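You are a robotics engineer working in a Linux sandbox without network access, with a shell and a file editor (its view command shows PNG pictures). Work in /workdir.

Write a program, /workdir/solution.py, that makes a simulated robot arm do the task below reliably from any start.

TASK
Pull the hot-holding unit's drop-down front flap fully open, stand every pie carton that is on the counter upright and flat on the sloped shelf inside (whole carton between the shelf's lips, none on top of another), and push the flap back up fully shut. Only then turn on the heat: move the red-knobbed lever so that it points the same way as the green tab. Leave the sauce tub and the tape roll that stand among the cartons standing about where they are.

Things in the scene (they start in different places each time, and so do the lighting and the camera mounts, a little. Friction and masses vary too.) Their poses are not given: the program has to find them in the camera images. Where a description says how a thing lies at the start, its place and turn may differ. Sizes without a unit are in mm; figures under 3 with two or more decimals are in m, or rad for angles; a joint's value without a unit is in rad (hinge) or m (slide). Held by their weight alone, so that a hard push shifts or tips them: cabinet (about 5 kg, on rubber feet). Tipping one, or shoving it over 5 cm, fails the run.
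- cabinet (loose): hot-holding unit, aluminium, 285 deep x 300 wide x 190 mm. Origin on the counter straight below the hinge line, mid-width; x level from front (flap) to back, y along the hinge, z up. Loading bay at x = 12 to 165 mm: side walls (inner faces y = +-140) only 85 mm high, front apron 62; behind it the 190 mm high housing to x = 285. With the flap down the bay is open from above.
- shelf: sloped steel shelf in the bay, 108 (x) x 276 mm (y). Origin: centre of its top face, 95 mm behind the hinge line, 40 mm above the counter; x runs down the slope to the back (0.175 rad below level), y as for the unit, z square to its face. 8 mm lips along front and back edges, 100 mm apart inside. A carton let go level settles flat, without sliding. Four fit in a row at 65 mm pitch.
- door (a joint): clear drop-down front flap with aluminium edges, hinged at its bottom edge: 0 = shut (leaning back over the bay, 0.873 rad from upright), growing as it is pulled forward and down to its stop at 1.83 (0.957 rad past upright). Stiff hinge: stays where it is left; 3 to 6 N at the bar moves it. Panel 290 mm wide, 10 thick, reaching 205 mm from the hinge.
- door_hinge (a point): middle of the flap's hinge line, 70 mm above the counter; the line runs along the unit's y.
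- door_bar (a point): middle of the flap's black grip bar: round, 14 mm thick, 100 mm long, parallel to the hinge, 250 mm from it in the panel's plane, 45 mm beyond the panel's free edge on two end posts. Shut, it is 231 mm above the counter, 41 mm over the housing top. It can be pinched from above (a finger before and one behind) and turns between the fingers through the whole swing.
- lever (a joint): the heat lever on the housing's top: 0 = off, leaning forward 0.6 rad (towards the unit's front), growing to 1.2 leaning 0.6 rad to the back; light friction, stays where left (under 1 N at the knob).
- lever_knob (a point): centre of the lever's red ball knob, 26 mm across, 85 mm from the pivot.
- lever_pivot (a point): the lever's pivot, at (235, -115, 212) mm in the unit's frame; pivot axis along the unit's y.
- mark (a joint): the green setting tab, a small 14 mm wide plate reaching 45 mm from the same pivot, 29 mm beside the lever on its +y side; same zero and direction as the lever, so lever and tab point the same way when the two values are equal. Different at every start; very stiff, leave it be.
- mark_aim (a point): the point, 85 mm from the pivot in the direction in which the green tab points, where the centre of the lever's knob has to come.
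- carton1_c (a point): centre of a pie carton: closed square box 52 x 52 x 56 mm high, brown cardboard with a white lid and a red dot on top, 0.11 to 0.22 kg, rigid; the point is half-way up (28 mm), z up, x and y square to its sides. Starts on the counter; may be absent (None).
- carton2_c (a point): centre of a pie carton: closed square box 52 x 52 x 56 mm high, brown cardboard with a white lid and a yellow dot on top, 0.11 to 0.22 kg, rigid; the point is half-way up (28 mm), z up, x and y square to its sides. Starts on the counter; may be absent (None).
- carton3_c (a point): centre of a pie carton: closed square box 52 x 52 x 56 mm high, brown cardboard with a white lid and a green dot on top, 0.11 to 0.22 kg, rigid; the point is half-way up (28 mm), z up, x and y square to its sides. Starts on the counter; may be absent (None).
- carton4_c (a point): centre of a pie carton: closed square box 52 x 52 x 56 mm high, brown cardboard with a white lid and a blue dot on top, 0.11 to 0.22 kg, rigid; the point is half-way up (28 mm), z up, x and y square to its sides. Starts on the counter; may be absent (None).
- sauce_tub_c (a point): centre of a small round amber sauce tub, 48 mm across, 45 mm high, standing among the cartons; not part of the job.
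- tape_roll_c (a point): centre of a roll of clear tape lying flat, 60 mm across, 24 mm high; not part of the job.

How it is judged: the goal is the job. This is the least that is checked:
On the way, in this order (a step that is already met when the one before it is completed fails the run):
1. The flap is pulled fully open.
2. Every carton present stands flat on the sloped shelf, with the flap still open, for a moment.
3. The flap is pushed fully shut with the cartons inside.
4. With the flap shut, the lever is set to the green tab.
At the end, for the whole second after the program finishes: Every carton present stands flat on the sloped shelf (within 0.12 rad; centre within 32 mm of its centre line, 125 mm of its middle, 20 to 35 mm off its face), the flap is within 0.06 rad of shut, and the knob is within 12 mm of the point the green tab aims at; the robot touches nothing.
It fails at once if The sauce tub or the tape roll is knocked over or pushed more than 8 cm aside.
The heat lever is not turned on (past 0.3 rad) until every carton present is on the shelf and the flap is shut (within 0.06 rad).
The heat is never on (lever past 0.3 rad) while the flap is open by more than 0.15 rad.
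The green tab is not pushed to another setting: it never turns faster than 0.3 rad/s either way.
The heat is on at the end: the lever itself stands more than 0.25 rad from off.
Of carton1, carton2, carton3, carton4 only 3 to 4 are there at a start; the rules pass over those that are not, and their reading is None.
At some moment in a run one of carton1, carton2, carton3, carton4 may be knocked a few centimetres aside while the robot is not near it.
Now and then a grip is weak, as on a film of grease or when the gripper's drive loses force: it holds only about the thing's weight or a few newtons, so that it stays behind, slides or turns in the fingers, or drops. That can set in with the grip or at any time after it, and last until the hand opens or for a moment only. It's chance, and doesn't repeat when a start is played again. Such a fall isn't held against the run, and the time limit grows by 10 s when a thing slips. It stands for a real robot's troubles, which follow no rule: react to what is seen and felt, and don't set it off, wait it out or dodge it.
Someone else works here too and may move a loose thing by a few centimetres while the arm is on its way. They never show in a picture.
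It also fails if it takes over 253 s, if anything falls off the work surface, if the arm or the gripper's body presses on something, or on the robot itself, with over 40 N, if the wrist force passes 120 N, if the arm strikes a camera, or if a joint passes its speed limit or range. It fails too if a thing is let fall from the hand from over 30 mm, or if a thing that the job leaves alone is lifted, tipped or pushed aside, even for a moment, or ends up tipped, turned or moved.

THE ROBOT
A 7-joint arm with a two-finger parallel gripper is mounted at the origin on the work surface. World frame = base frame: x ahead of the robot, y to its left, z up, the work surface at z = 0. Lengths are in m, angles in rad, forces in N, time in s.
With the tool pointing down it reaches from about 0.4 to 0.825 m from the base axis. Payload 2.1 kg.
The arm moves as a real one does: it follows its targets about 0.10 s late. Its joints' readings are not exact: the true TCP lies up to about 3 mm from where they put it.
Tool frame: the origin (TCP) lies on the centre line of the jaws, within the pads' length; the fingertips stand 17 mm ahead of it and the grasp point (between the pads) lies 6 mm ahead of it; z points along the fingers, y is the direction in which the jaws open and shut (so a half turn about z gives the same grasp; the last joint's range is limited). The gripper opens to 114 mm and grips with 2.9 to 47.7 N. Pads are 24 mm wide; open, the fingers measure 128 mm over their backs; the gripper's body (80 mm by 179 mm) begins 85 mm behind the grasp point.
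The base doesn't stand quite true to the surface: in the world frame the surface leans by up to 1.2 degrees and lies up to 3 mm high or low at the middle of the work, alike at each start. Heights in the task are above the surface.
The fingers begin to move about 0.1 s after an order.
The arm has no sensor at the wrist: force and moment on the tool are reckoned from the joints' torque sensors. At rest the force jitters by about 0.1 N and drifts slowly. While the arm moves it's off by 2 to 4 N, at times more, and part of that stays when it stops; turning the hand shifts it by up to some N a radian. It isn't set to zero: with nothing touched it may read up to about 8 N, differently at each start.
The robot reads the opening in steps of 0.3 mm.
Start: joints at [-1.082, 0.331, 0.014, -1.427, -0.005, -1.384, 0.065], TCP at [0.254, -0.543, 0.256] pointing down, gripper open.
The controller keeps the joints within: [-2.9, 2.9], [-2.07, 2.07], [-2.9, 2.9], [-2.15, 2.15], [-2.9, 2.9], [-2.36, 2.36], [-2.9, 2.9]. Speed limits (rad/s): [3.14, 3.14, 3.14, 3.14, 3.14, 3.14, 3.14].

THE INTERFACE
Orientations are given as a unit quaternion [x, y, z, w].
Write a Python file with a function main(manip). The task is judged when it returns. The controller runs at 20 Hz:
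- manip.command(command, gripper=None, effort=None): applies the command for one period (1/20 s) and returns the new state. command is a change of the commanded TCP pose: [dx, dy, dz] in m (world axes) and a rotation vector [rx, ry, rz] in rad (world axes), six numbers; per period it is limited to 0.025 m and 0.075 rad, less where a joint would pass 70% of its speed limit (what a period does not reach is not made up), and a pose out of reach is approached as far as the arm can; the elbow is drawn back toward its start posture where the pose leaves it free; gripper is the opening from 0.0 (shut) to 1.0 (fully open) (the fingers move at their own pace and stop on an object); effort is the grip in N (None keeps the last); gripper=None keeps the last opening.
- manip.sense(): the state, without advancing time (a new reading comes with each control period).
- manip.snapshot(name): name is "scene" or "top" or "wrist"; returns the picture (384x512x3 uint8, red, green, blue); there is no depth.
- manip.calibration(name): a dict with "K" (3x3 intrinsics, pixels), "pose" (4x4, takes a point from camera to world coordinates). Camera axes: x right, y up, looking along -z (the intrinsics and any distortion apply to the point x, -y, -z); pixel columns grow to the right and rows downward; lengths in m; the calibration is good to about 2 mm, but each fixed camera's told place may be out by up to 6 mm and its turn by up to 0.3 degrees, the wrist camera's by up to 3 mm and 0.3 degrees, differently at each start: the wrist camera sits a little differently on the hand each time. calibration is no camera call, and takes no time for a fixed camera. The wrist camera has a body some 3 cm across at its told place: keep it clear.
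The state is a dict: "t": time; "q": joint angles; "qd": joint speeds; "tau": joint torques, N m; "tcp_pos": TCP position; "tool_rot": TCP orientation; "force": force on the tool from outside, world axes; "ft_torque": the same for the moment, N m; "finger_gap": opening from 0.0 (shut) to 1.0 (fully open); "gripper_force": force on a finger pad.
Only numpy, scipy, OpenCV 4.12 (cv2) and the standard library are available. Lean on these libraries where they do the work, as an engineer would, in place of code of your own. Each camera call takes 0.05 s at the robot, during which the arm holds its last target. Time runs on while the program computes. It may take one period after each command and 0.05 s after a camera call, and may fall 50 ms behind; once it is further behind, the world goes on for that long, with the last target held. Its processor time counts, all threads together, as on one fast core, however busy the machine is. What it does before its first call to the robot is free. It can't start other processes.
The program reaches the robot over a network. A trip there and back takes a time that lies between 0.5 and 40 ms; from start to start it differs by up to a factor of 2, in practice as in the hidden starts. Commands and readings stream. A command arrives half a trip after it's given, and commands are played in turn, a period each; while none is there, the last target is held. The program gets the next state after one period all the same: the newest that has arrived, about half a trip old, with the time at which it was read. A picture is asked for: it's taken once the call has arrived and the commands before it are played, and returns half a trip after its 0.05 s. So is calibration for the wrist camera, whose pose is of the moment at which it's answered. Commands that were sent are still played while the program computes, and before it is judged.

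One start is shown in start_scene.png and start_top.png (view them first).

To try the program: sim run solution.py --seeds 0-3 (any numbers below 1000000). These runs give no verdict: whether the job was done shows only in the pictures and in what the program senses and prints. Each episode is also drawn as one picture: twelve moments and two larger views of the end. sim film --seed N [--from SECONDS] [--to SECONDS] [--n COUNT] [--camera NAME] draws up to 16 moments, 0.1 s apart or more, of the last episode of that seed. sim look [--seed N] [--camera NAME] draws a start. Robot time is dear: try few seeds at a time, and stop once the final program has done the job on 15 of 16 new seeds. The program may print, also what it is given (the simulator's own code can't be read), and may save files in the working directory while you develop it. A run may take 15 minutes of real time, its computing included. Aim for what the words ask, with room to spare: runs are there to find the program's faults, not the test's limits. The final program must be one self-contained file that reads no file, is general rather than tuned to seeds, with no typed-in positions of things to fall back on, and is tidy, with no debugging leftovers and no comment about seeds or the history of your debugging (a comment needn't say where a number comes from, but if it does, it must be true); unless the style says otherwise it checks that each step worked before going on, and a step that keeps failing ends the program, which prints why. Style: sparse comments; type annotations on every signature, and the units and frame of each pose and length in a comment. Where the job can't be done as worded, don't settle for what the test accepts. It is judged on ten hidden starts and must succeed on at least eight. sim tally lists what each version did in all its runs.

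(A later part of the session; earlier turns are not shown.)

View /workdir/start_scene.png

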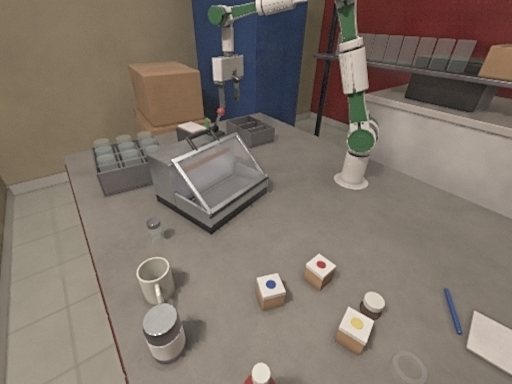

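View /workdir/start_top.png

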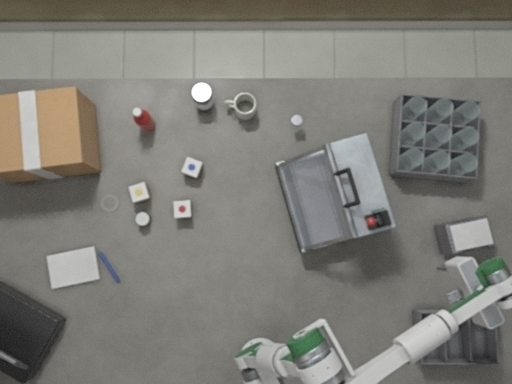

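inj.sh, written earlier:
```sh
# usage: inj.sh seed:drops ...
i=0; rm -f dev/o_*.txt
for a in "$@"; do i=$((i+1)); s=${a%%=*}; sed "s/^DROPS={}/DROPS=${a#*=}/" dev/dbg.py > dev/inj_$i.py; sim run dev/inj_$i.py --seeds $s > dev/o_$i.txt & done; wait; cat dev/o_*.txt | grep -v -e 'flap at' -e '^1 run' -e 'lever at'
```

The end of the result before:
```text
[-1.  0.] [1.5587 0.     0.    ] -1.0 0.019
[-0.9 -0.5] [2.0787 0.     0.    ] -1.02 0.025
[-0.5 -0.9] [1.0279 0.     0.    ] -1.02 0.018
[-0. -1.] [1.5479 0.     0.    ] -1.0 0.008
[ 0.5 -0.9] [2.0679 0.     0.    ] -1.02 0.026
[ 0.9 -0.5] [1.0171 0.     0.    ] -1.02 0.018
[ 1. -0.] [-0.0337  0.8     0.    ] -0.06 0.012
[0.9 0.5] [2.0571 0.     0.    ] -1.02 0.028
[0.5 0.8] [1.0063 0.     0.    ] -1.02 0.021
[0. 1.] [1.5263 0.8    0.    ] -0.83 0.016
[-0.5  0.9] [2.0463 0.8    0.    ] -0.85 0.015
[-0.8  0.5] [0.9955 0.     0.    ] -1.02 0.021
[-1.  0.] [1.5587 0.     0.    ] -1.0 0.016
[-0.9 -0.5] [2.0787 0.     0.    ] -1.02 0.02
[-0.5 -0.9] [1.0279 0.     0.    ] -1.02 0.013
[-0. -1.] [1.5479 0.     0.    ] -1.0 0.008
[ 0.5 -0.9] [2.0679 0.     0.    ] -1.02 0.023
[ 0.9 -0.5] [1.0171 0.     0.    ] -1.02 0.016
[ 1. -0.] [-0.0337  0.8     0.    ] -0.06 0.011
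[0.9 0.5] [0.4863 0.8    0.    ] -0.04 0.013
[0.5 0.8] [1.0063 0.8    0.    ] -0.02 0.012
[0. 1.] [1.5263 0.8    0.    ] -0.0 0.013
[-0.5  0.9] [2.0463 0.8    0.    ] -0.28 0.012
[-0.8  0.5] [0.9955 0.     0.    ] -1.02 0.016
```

```bash
cd /workdir && bash dev/inj.sh "12={}" "8={1:(-0.27,0.25)}" "14={2:(-0.6,0.24)}" "15={3:(-0.12,0.25)}"
```

```text
seed 12: ran (126.22 s, 5.38 s of it while the program computed)
  peaks (forces smoothed over 0.04 s; joint_speed as a share of its limit): {'wrist_N': 20.09, 'joint_speed': 0.4}; upsets: ['carton2 knocked at 14.1 s']
  printed:
      38.9 on the shelf: green
      59.5 on the shelf: green, yellow
      79.5 on the shelf: green, red, yellow
      98.4 on the shelf: blue, green, red, yellow
     124.5 done
    tag 3e5f15
seed 12 drawn, picture: /workdir/pics/film_26_12.png
seed 8: ran (244.35 s, 17.94 s of it while the program computed)
  peaks (forces smoothed over 0.04 s; joint_speed as a share of its limit): {'wrist_N': 22.57, 'joint_speed': 0.75}; upsets: ['carton4 knocked at 14.5 s', 'carton1 was moved 16 mm at 21.7 s']
  printed:
      23.0 the red carton is not where the grasp was planned
      32.5 INJECT drop at [-0.258  0.046  0.3  ]
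      33.9 the yellow carton fell from the hand
      36.2 on the shelf: nothing
      54.1 the yellow carton did not come up firmly in the hand
      61.8 on the shelf: nothing
      92.0 on the shelf: nothing
     113.2 on the shelf: red
     126.4 the blue carton did not come up firmly in the hand
     148.7 on the shelf: blue, red
     215.8 on the shelf: blue, red, yellow
     242.5 done
    tag 5b751d
seed 8 drawn, picture: /workdir/pics/film_27_8.png
seed 14: ran (219.33 s, 10.72 s of it while the program computed)
  peaks (forces smoothed over 0.04 s; joint_speed as a share of its limit): {'wrist_N': 19.99, 'joint_speed': 0.65}; upsets: ['carton4 knocked at 49.1 s']
  printed:
      39.1 on the shelf: green
      49.5 INJECT drop at [-0.287  0.126  0.253]
      50.9 the red carton fell from the hand
      59.0 on the shelf: green
      88.0 on the shelf: green, yellow
      95.4 a finger met something on the way down
     117.6 on the shelf: blue, green, yellow
     192.0 on the shelf: blue, green, red, yellow
     217.5 done
    tag 8840eb
seed 14 drawn, picture: /workdir/pics/film_25_14.png
seed 15: ran (197.65 s, 21.9 s of it while the program computed)
  peaks (forces smoothed over 0.04 s; joint_speed as a share of its limit): {'wrist_N': 19.59, 'joint_speed': 0.4}; upsets: ['carton4 knocked at 31.7 s']
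  printed:
      38.4 on the shelf: green
      63.8 on the shelf: green, yellow
      75.9 INJECT drop at [-0.113  0.111  0.295]
      77.7 the blue carton fell from the hand
      79.0 on the shelf: green, yellow
      91.5 the blue carton is not where the grasp was planned
      95.7 on the shelf: green, yellow
     108.0 the blue carton is not where the grasp was planned
     112.2 on the shelf: green, yellow
     124.9 the blue carton is not where the grasp was planned
     129.0 on the shelf: green, yellow
     141.5 the blue carton is not where the grasp was planned
     145.8 on the shelf: green, yellow
     158.0 the blue carton is not where the grasp was planned
     162.0 on the shelf: green, yellow
     174.5 the blue carton is not where the grasp was planned
     178.6 on the shelf: green, yellow
     190.8 the blue carton is not where the grasp was planned
     195.1 on the shelf: green, yellow
     195.1 stopped: the blue carton could not be stood on the shelf
    tag 7e4490
seed 15 drawn, picture: /workdir/pics/film_28_15.png
```

```bash
cd /workdir/dev && for t in 5b751d 8840eb 7e4490; do echo == $t; grep -v drag logs/$t.txt | grep -e '>>>' -e grasp -e down -e held -e trim -e seat| sed 's/np.float64//g; s/Grasp(target=array//' | cut -c1-150 | head -70; done; grep -E '#(2[6-9]|3[0-1]) ' logs/7e4490.txt | cut -c1-130 | head -50
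```

```text
== 5b751d
   4.0 #0 trim [ 1.965  1.526 -2.194] [-0.    -0.     0.002]
   4.5 >>> flap at 0.046 rad
  17.3 >>> flap at 1.833 rad
  20.7 #4 grasp red ([0.439, 0.302, 0.04 , 1.502, 0.   , 0.   ]), gap=(0.078), merit=(0.9803627460977337))
  23.0 >>> the red carton is not where the grasp was planned
  25.2 #7 grasp yellow ([0.419, 0.216, 0.042, 1.233, 0.   , 0.   ]), gap=(0.078), merit=(0.9696177316710259))
  31.0 #10 held (array([ 0.273, -0.738, 17.268]), array([ 0.035, -0.006, -0.999])) 0.052 29.972
  32.5 >>> INJECT drop at [-0.258  0.046  0.3  ]
  33.9 >>> the yellow carton fell from the hand
  36.2 >>> on the shelf: nothing
  41.9 #13 grasp yellow ([ 0.582, -0.207,  0.087, -1.173, -0.6  ,  0.   ]), gap=(0.078), merit=(-1.1265937116180083))
  52.5 #16 held (array([-8.942,  1.559, 34.112]), array([-0.654,  0.04 ,  0.755])) 0.052 6.686
  54.1 >>> the yellow carton did not come up firmly in the hand
  61.8 >>> on the shelf: nothing
  66.7 #21 grasp yellow ([ 0.582, -0.208,  0.083, -1.164, -0.6  ,  0.   ]), gap=(0.078), merit=(-1.1261691371485485))
  76.8 #24 held (array([ 0.467,  0.486, 19.035]), array([-0.682,  0.004,  0.731])) 0.052 29.889
  76.8 #24 down [ 0.432  0.217  0.039 -0.     0.82   0.   ] -0.059
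  85.6 #24 seat True [-0.116  0.095 -0.44 ]
  92.0 >>> on the shelf: nothing
  95.7 #27 grasp red ([0.449, 0.315, 0.037, 1.502, 0.   , 0.   ]), gap=(0.078), merit=(0.9804609625137547))
 102.0 #30 held (array([ 0.496, -0.079, 17.104]), array([ 0.031, -0.003, -1.   ])) 0.052 29.988
 106.2 #31 held (array([ 0.762,  0.162, 16.91 ]), array([ 0.027, -0.006, -1.   ])) 0.052 29.988
 109.7 #32 seat True [ 0.319 -0.177 -1.62 ]
 113.2 >>> on the shelf: red
 118.2 #35 grasp blue ([ 0.602,  0.466,  0.039, -1.542,  0.45 ,  0.   ]), gap=(0.078), merit=(0.5437045733605721))
 124.4 #38 held (array([ 8.588, -0.004, 36.009]), array([-0.434,  0.018, -0.901])) 0.052 5.031
 126.4 >>> the blue carton did not come up firmly in the hand
 129.0 #40 grasp blue ([ 0.602,  0.465,  0.038, -1.545,  0.45 ,  0.   ]), gap=(0.078), merit=(0.5435653126538652))
 135.3 #43 held (array([ 0.138, -0.057, 20.265]), array([-0.436,  0.011, -0.9  ])) 0.052 29.992
 141.5 #44 held (array([-1.083,  0.631, 22.008]), array([-0.432,  0.003, -0.902])) 0.052 29.992
 145.3 #45 seat True [ 0.817 -0.455 -2.58 ]
 148.7 >>> on the shelf: blue, red
 152.0 #48 grasp yellow ([0.425, 0.214, 0.034, 1.584, 0.   , 0.   ]), gap=(0.082), merit=(-1.026793049899279))
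 158.4 #51 held (array([ 0.176,  0.637, 17.772]), array([ 0.004, -1.   , -0.008])) 0.056 29.991
 158.4 #51 down [ 0.418  0.217  0.043 -0.    -0.004  0.   ] 0.859
 166.4 #51 seat True [ 0.049  0.062 -3.611]
 171.0 #53 grasp yellow ([0.423, 0.229, 0.031, 1.562, 0.8  , 0.   ]), gap=(0.078), merit=(-0.017134846217057742))
 179.1 #56 held (array([ 0.689, -0.264, 19.346]), array([ 0.707,  0.009, -0.707])) 0.052 29.983
 179.1 #56 down [ 0.603  0.461  0.035  1.571 -0.785  0.   ] 0.943
 188.3 #56 seat True [ 0.261  0.117 -0.016]
 195.5 #58 grasp yellow ([ 0.602,  0.467,  0.039, -1.566,  0.45 ,  0.   ]), gap=(0.078), merit=(0.5427549968690586))
 201.9 #61 held (array([-0.469, -0.019, 20.247]), array([-0.431,  0.01 , -0.902])) 0.052 29.988
 207.8 #62 held (array([-1.541,  0.567, 21.869]), array([-0.424,  0.006, -0.906])) 0.052 29.988
 212.2 #63 seat True [ 1.147 -0.417 -2.483]
 215.8 >>> on the shelf: blue, red, yellow
 219.3 >>> flap at 1.832 rad
 232.3 >>> flap at -0.000 rad
 234.1 >>> lever at 0.093 rad, tab at 0.817 rad
 242.5 >>> lever at 0.842 rad, tab at 0.832 rad
 242.5 >>> done
== 8840eb
   4.0 #0 trim [ 1.984  1.53  -2.196] [-0.    -0.     0.002]
   4.5 >>> flap at 0.104 rad
  18.1 >>> flap at 1.840 rad
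  21.9 #4 grasp green ([0.579, 0.257, 0.04 , 1.518, 0.   , 0.   ]), gap=(0.078), merit=(0.9801728662644587))
  27.1 #7 held (array([ 0.248,  0.814, 17.644]), array([ 0.023,  0.007, -1.   ])) 0.052 29.997
  31.4 #8 held (array([-2.378,  0.561, 19.773]), array([ 0.097,  0.007, -0.995])) 0.052 29.997
  35.7 #9 seat True [ 0.199 -0.078 -4.725]
  39.1 >>> on the shelf: green
  42.4 #12 grasp red ([0.497, 0.218, 0.041, 1.778, 0.   , 0.   ]), gap=(0.078), merit=(0.9905599001971732))
  48.5 #15 held (array([ 0.423, -0.284, 16.92 ]), array([ 0.025,  0.017, -1.   ])) 0.052 29.997
  49.5 >>> INJECT drop at [-0.287  0.126  0.253]
  50.9 >>> the red carton fell from the hand
  56.4 #17 trim [ 0.235 -2.502  0.058] [-0.001  0.    -0.005]
  58.0 #17 trim [-0.661  3.573 -0.082] [0.001 0.    0.007]
  59.0 >>> on the shelf: green
  62.6 #19 trim [ 1.039 -2.251  0.131] [-0.    -0.    -0.005]
  64.2 #19 trim [-1.274  2.011 -0.114] [0.    0.    0.005]
  65.0 #20 grasp yellow ([0.407, 0.311, 0.04 , 1.419, 0.   , 0.   ]), gap=(0.078), merit=(0.9762123970508376))
  70.5 #23 held (array([-0.715,  0.309, 18.023]), array([ 0.033,  0.005, -0.999])) 0.052 29.996
  74.8 #24 held (array([-3.47 ,  0.615, 20.287]), array([ 0.113,  0.001, -0.994])) 0.052 29.997
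  79.2 #25 seat True [-0.482  0.707 -4.675]
  88.0 >>> on the shelf: green, yellow
  91.4 #31 grasp blue ([0.621, 0.246, 0.04 , 1.384, 0.   , 0.   ]), gap=(0.065), merit=(0.22445639069549872))
  95.4 >>> a finger met something on the way down
  97.2 #34 grasp blue ([0.621, 0.247, 0.04 , 1.388, 0.   , 0.   ]), gap=(0.078), merit=(0.27834869181012717))
 102.3 #37 held (array([-0.764, -0.161, 17.784]), array([ 0.03 ,  0.003, -1.   ])) 0.052 29.994
 106.0 #38 held False 0.052 29.994
 109.6 #39 seat True [-0.499  0.725 -0.865]
 117.6 >>> on the shelf: blue, green, yellow
 120.7 #45 grasp red ([0.56 , 0.217, 0.035, 2.083, 0.8  , 0.   ]), gap=(0.082), merit=(-1.0027574279117166))
 129.3 #48 held (array([-1.086, -0.143, 22.292]), array([0.004, 1.   , 0.014])) 0.056 29.957
 129.3 #48 down [ 0.42   0.304  0.04   2.618 -0.784  0.   ] 0.911
 139.1 #48 seat True [-0.493  0.922 -3.257]
 145.0 #50 grasp red ([0.414, 0.323, 0.03 , 1.034, 0.8  , 0.   ]), gap=(0.078), merit=(-0.03917746469686367))
 152.6 #53 held (array([ 0.396, -0.005, 20.188]), array([ 0.699,  0.001, -0.715])) 0.052 29.856
 152.6 #53 down [ 0.394  0.319  0.038 -0.524 -0.774  0.   ] 1.922
 162.1 #53 seat True [-0.464  1.393 -1.002]
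 169.1 #55 grasp red ([0.409, 0.311, 0.038, 2.613, 0.   , 0.   ]), gap=(0.078), merit=(0.9760154653925753))
 174.4 #58 held (array([-0.875,  0.091, 16.92 ]), array([ 0.023,  0.012, -1.   ])) 0.052 29.932
 178.6 #59 held (array([-2.838,  1.028, 18.554]), array([ 0.08 , -0.001, -0.997])) 0.052 29.932
 183.1 #60 seat True [-0.338  0.622 -4.35 ]
 192.0 >>> on the shelf: blue, green, red, yellow
 194.1 >>> flap at 1.837 rad
 207.8 >>> flap at -0.004 rad
 209.5 >>> lever at 0.138 rad, tab at 0.741 rad
 217.5 >>> lever at 0.753 rad, tab at 0.747 rad
 217.5 >>> done
== 7e4490
   3.8 #0 trim [ 1.935  1.518 -2.195] [-0.    -0.     0.002]
   4.4 >>> flap at 0.085 rad
  17.7 >>> flap at 1.837 rad
  21.2 #4 grasp green ([0.529, 0.218, 0.043, 1.861, 0.   , 0.   ]), gap=(0.078), merit=(0.99792420991647))
  27.1 #7 held (array([ 0.263, -3.091, 16.918]), array([ 0.038,  0.024, -0.999])) 0.052 29.949
  31.1 #8 held (array([ 0.084,  0.365, 17.213]), array([ 0.043,  0.02 , -0.999])) 0.052 29.949
  34.8 #9 seat True [ 0.185 -0.212 -1.417]
  38.4 >>> on the shelf: green
  42.1 #12 grasp yellow ([0.616, 0.253, 0.039, 1.735, 0.   , 0.   ]), gap=(0.078), merit=(0.9970429617319886))
  47.9 #15 held (array([ 0.262,  0.457, 17.628]), array([ 0.032,  0.006, -0.999])) 0.052 29.996
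  52.2 #16 held False 0.052 29.996
  55.9 #17 seat True [ 0.136 -0.177 -2.128]
  63.8 >>> on the shelf: green, yellow
  67.2 #23 grasp blue ([0.562, 0.312, 0.038, 2.164, 0.   , 0.   ]), gap=(0.078), merit=(0.9858067204805777))
  73.7 #26 held (array([ 0.175, -0.077, 17.524]), array([ 0.028,  0.015, -0.999])) 0.052 29.958
  75.9 >>> INJECT drop at [-0.113  0.111  0.295]
  77.7 >>> the blue carton fell from the hand
  79.0 >>> on the shelf: green, yellow
  84.5 #29 grasp blue ([ 0.607, -0.23 ,  0.085,  1.587,  0.6  ,  0.   ]), gap=(0.065), merit=(-1.358828783067457))
  91.5 >>> the blue carton is not where the grasp was planned
  95.7 >>> on the shelf: green, yellow
 101.0 #33 grasp blue ([ 0.607, -0.23 ,  0.084,  1.641,  0.6  ,  0.   ]), gap=(0.065), merit=(-1.3567265413552083))
 108.0 >>> the blue carton is not where the grasp was planned
 112.2 >>> on the shelf: green, yellow
 117.7 #37 grasp blue ([ 0.607, -0.231,  0.086,  1.623,  0.6  ,  0.   ]), gap=(0.065), merit=(-1.3574374941868563))
 124.9 >>> the blue carton is not where the grasp was planned
 129.0 >>> on the shelf: green, yellow
 134.6 #41 grasp blue ([ 0.607, -0.229,  0.086,  1.531,  0.6  ,  0.   ]), gap=(0.065), merit=(-1.3611172318842013))
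 141.5 >>> the blue carton is not where the grasp was planned
 145.8 >>> on the shelf: green, yellow
 151.2 #45 grasp blue ([ 0.607, -0.229,  0.086,  1.542,  0.6  ,  0.   ]), gap=(0.065), merit=(-1.3606733766072923))
 158.0 >>> the blue carton is not where the grasp was planned
 162.0 >>> on the shelf: green, yellow
 167.6 #49 grasp blue ([ 0.607, -0.228,  0.086,  1.546,  0.6  ,  0.   ]), gap=(0.065), merit=(-1.3604985062655666))
 174.5 >>> the blue carton is not where the grasp was planned
 178.6 >>> on the shelf: green, yellow
 183.9 #53 grasp blue ([ 0.607, -0.231,  0.086,  1.611,  0.6  ,  0.   ]), gap=(0.065), merit=(-1.3579428060495955))
 190.8 >>> the blue carton is not where the grasp was planned
 195.1 >>> on the shelf: green, yellow
 195.1 >>> stopped: the blue carton could not be stood on the shelf
  73.7 #26 carton blue [559.949 312.991  42.911] [-0.003  0.032  0.999] 1.000 0.648 0.940
  73.7 #26 held (array([ 0.175, -0.077, 17.524]), array([ 0.028,  0.015, -0.999])) 0.052 29.958
  73.7 #26 slot 0.082 0.032
  79.0 #27 unit [ 504.824 -140.38     5.565    0.003    0.022   -1.334    1.858    0.103] [(0.76, 0.98), (0.76, 0.98), 0.98]
  79.0 #27 carton yellow [ 528.829 -238.233   73.089] [ 0.038 -0.13   0.991] 1.000 0.793 0.881
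  79.0 #27 carton green [ 446.916 -257.245   72.21 ] [ 0.041 -0.147  0.988] 0.959 0.659 0.917
  79.0 #27 carton blue [ 611.848 -252.613   70.333] [ 0.026 -0.066 -0.997] 0.925 0.406 1.000
  79.0 #27 carton blue [ 613.206 -255.57    67.505] [ 0.025  0.121 -0.992] 0.743 0.368 0.923
  79.0 #27 carton blue [ 614.123 -254.567   64.245] [ 0.022  0.064 -0.998] 0.800 0.386 0.879
  79.0 #27 carton blue [ 612.467 -252.801   69.082] [ 0.034 -0.064 -0.997] 0.910 0.417 1.000
  79.0 #27 carton blue [ 611.452 -243.591   71.888] [ 0.001  0.965 -0.261] 0.750 0.356 1.000
  79.0 #27 carton blue [ 611.403 -243.606   71.451] [-0.016  0.968 -0.249] 0.750 0.353 1.000
  79.0 #27 carton blue [ 619.43  -257.161   48.783] [0.998 0.053 0.018] 0.754 0.000 0.500
  79.0 #27 carton blue [ 607.226 -255.66    75.929] [-0.083  0.124 -0.989] 0.639 0.331 0.797
  79.0 #27 shelf yellow [ 2.568 -0.162 26.306] [-0.019 -0.001  1.   ] 0.004
  79.0 #27 shelf green [  2.06  -84.24   24.681] [-0.002 -0.002  1.   ] -0.007
  79.0 #27 shelf blue [36.488 77.745 28.146] [ 0.223  0.026 -0.975] 0.179
  79.0 #28 spot red 0.550
  79.0 #28 spot yellow 0.550
  79.0 #28 spot green 0.550
  79.0 #28 spot blue 0.550
  84.5 #29 carton blue [ 607.829 -245.353   69.512] [ 0.051 -0.987 -0.155] 0.630 0.361 0.909
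  84.5 #29 carton blue [ 606.835 -244.159   69.76 ] [-0.003 -0.989 -0.148] 0.720 0.386 0.886
  84.5 #29 carton blue [ 606.592 -238.776   73.452] [-0.09   0.356 -0.93 ] 0.842 0.390 0.912
  84.5 #29 carton blue [ 606.897 -242.109   67.591] [-0.051  0.148 -0.988] 0.895 0.469 0.889
  84.5 #29 carton blue [ 607.657 -243.214   68.987] [-0.042  0.151 -0.988] 0.800 0.445 0.886
  84.5 #29 carton blue [ 608.102 -245.108   69.118] [ 0.066 -0.986 -0.155] 0.630 0.362 0.938
  84.5 #29 carton blue [ 605.297 -236.024   69.78 ] [-0.109  0.353 -0.929] 0.895 0.386 0.865
  84.5 #29 carton blue [ 606.093 -243.266   68.275] [-0.046 -0.988 -0.144] 0.792 0.387 0.861
  84.5 #29 grasp blue Grasp(target=array([ 0.607, -0.23 ,  0.085,  1.587,  0.6  ,  0.   ]), gap=np.float64(0.065), merit=np.float6
  91.5 #30 carton blue [ 610.012 -252.354   73.255] [ 0.002 -0.058 -0.998] 0.966 0.415 1.000
  91.5 #30 carton blue [ 609.993 -252.231   73.34 ] [ 0.003 -0.057 -0.998] 0.966 0.414 1.000
  91.5 #30 carton blue [ 609.725 -249.56    76.675] [ 0.015  0.126 -0.992] 0.881 0.387 1.000
  91.5 #30 carton blue [ 610.947 -248.366   77.489] [ 0.082 -0.514 -0.854] 0.667 0.347 1.000
  91.5 #30 carton blue [ 608.957 -235.816   73.629] [-0.014  0.214 -0.977] 0.586 0.333 0.923
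  91.5 #30 carton blue [ 613.527 -266.327   68.073] [ 0.007  0.201 -0.979] 0.636 0.331 0.500
  91.5 #30 carton blue [ 609.884 -249.395   74.271] [ 0.022 -0.209 -0.978] 0.746 0.277 0.967
  91.5 #30 carton blue [ 609.272 -249.599   76.847] [-0.026  0.115 -0.993] 0.881 0.369 1.000
  95.7 #31 unit [ 504.7   -139.93     5.422    0.003    0.022   -1.332    1.846    0.103] [(0.76, 0.98), (0.76, 0.98), 0.98]
  95.7 #31 carton yellow [ 528.493 -237.543   74.062] [ 0.046 -0.13   0.99 ] 0.985 0.791 0.786
  95.7 #31 carton green [ 447.17  -256.831   73.926] [ 0.039 -0.138  0.99 ] 0.973 0.654 0.917
  95.7 #31 carton blue [ 612.811 -253.      69.403] [ 0.05  -0.075 -0.996] 0.866 0.419 1.000
  95.7 #31 carton blue [ 612.646 -252.984   69.895] [ 0.051 -0.074 -0.996] 0.866 0.418 1.000
  95.7 #31 carton blue [ 612.882 -255.321   68.719] [ 0.025  0.081 -0.996] 0.757 0.373 0.934
  95.7 #31 carton blue [ 613.973 -255.366   65.749] [ 0.026  0.088 -0.996] 0.757 0.377 0.934
  95.7 #31 carton blue [ 613.277 -236.564   68.855] [0.047 0.998 0.051] 0.723 0.393 0.887
  95.7 #31 carton blue [ 612.8   -252.833   69.792] [ 0.054 -0.07  -0.996] 0.881 0.420 1.000
  95.7 #31 carton blue [ 611.289 -244.532   72.015] [-0.01   0.959 -0.282] 0.729 0.339 1.000
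  95.7 #31 carton blue [ 615.924 -238.11    58.151] [0.054 0.997 0.063] 0.723 0.000 0.893
  95.7 #31 shelf yellow [ 2.117 -0.466 27.363] [-0.017  0.006  1.   ] -0.003
```

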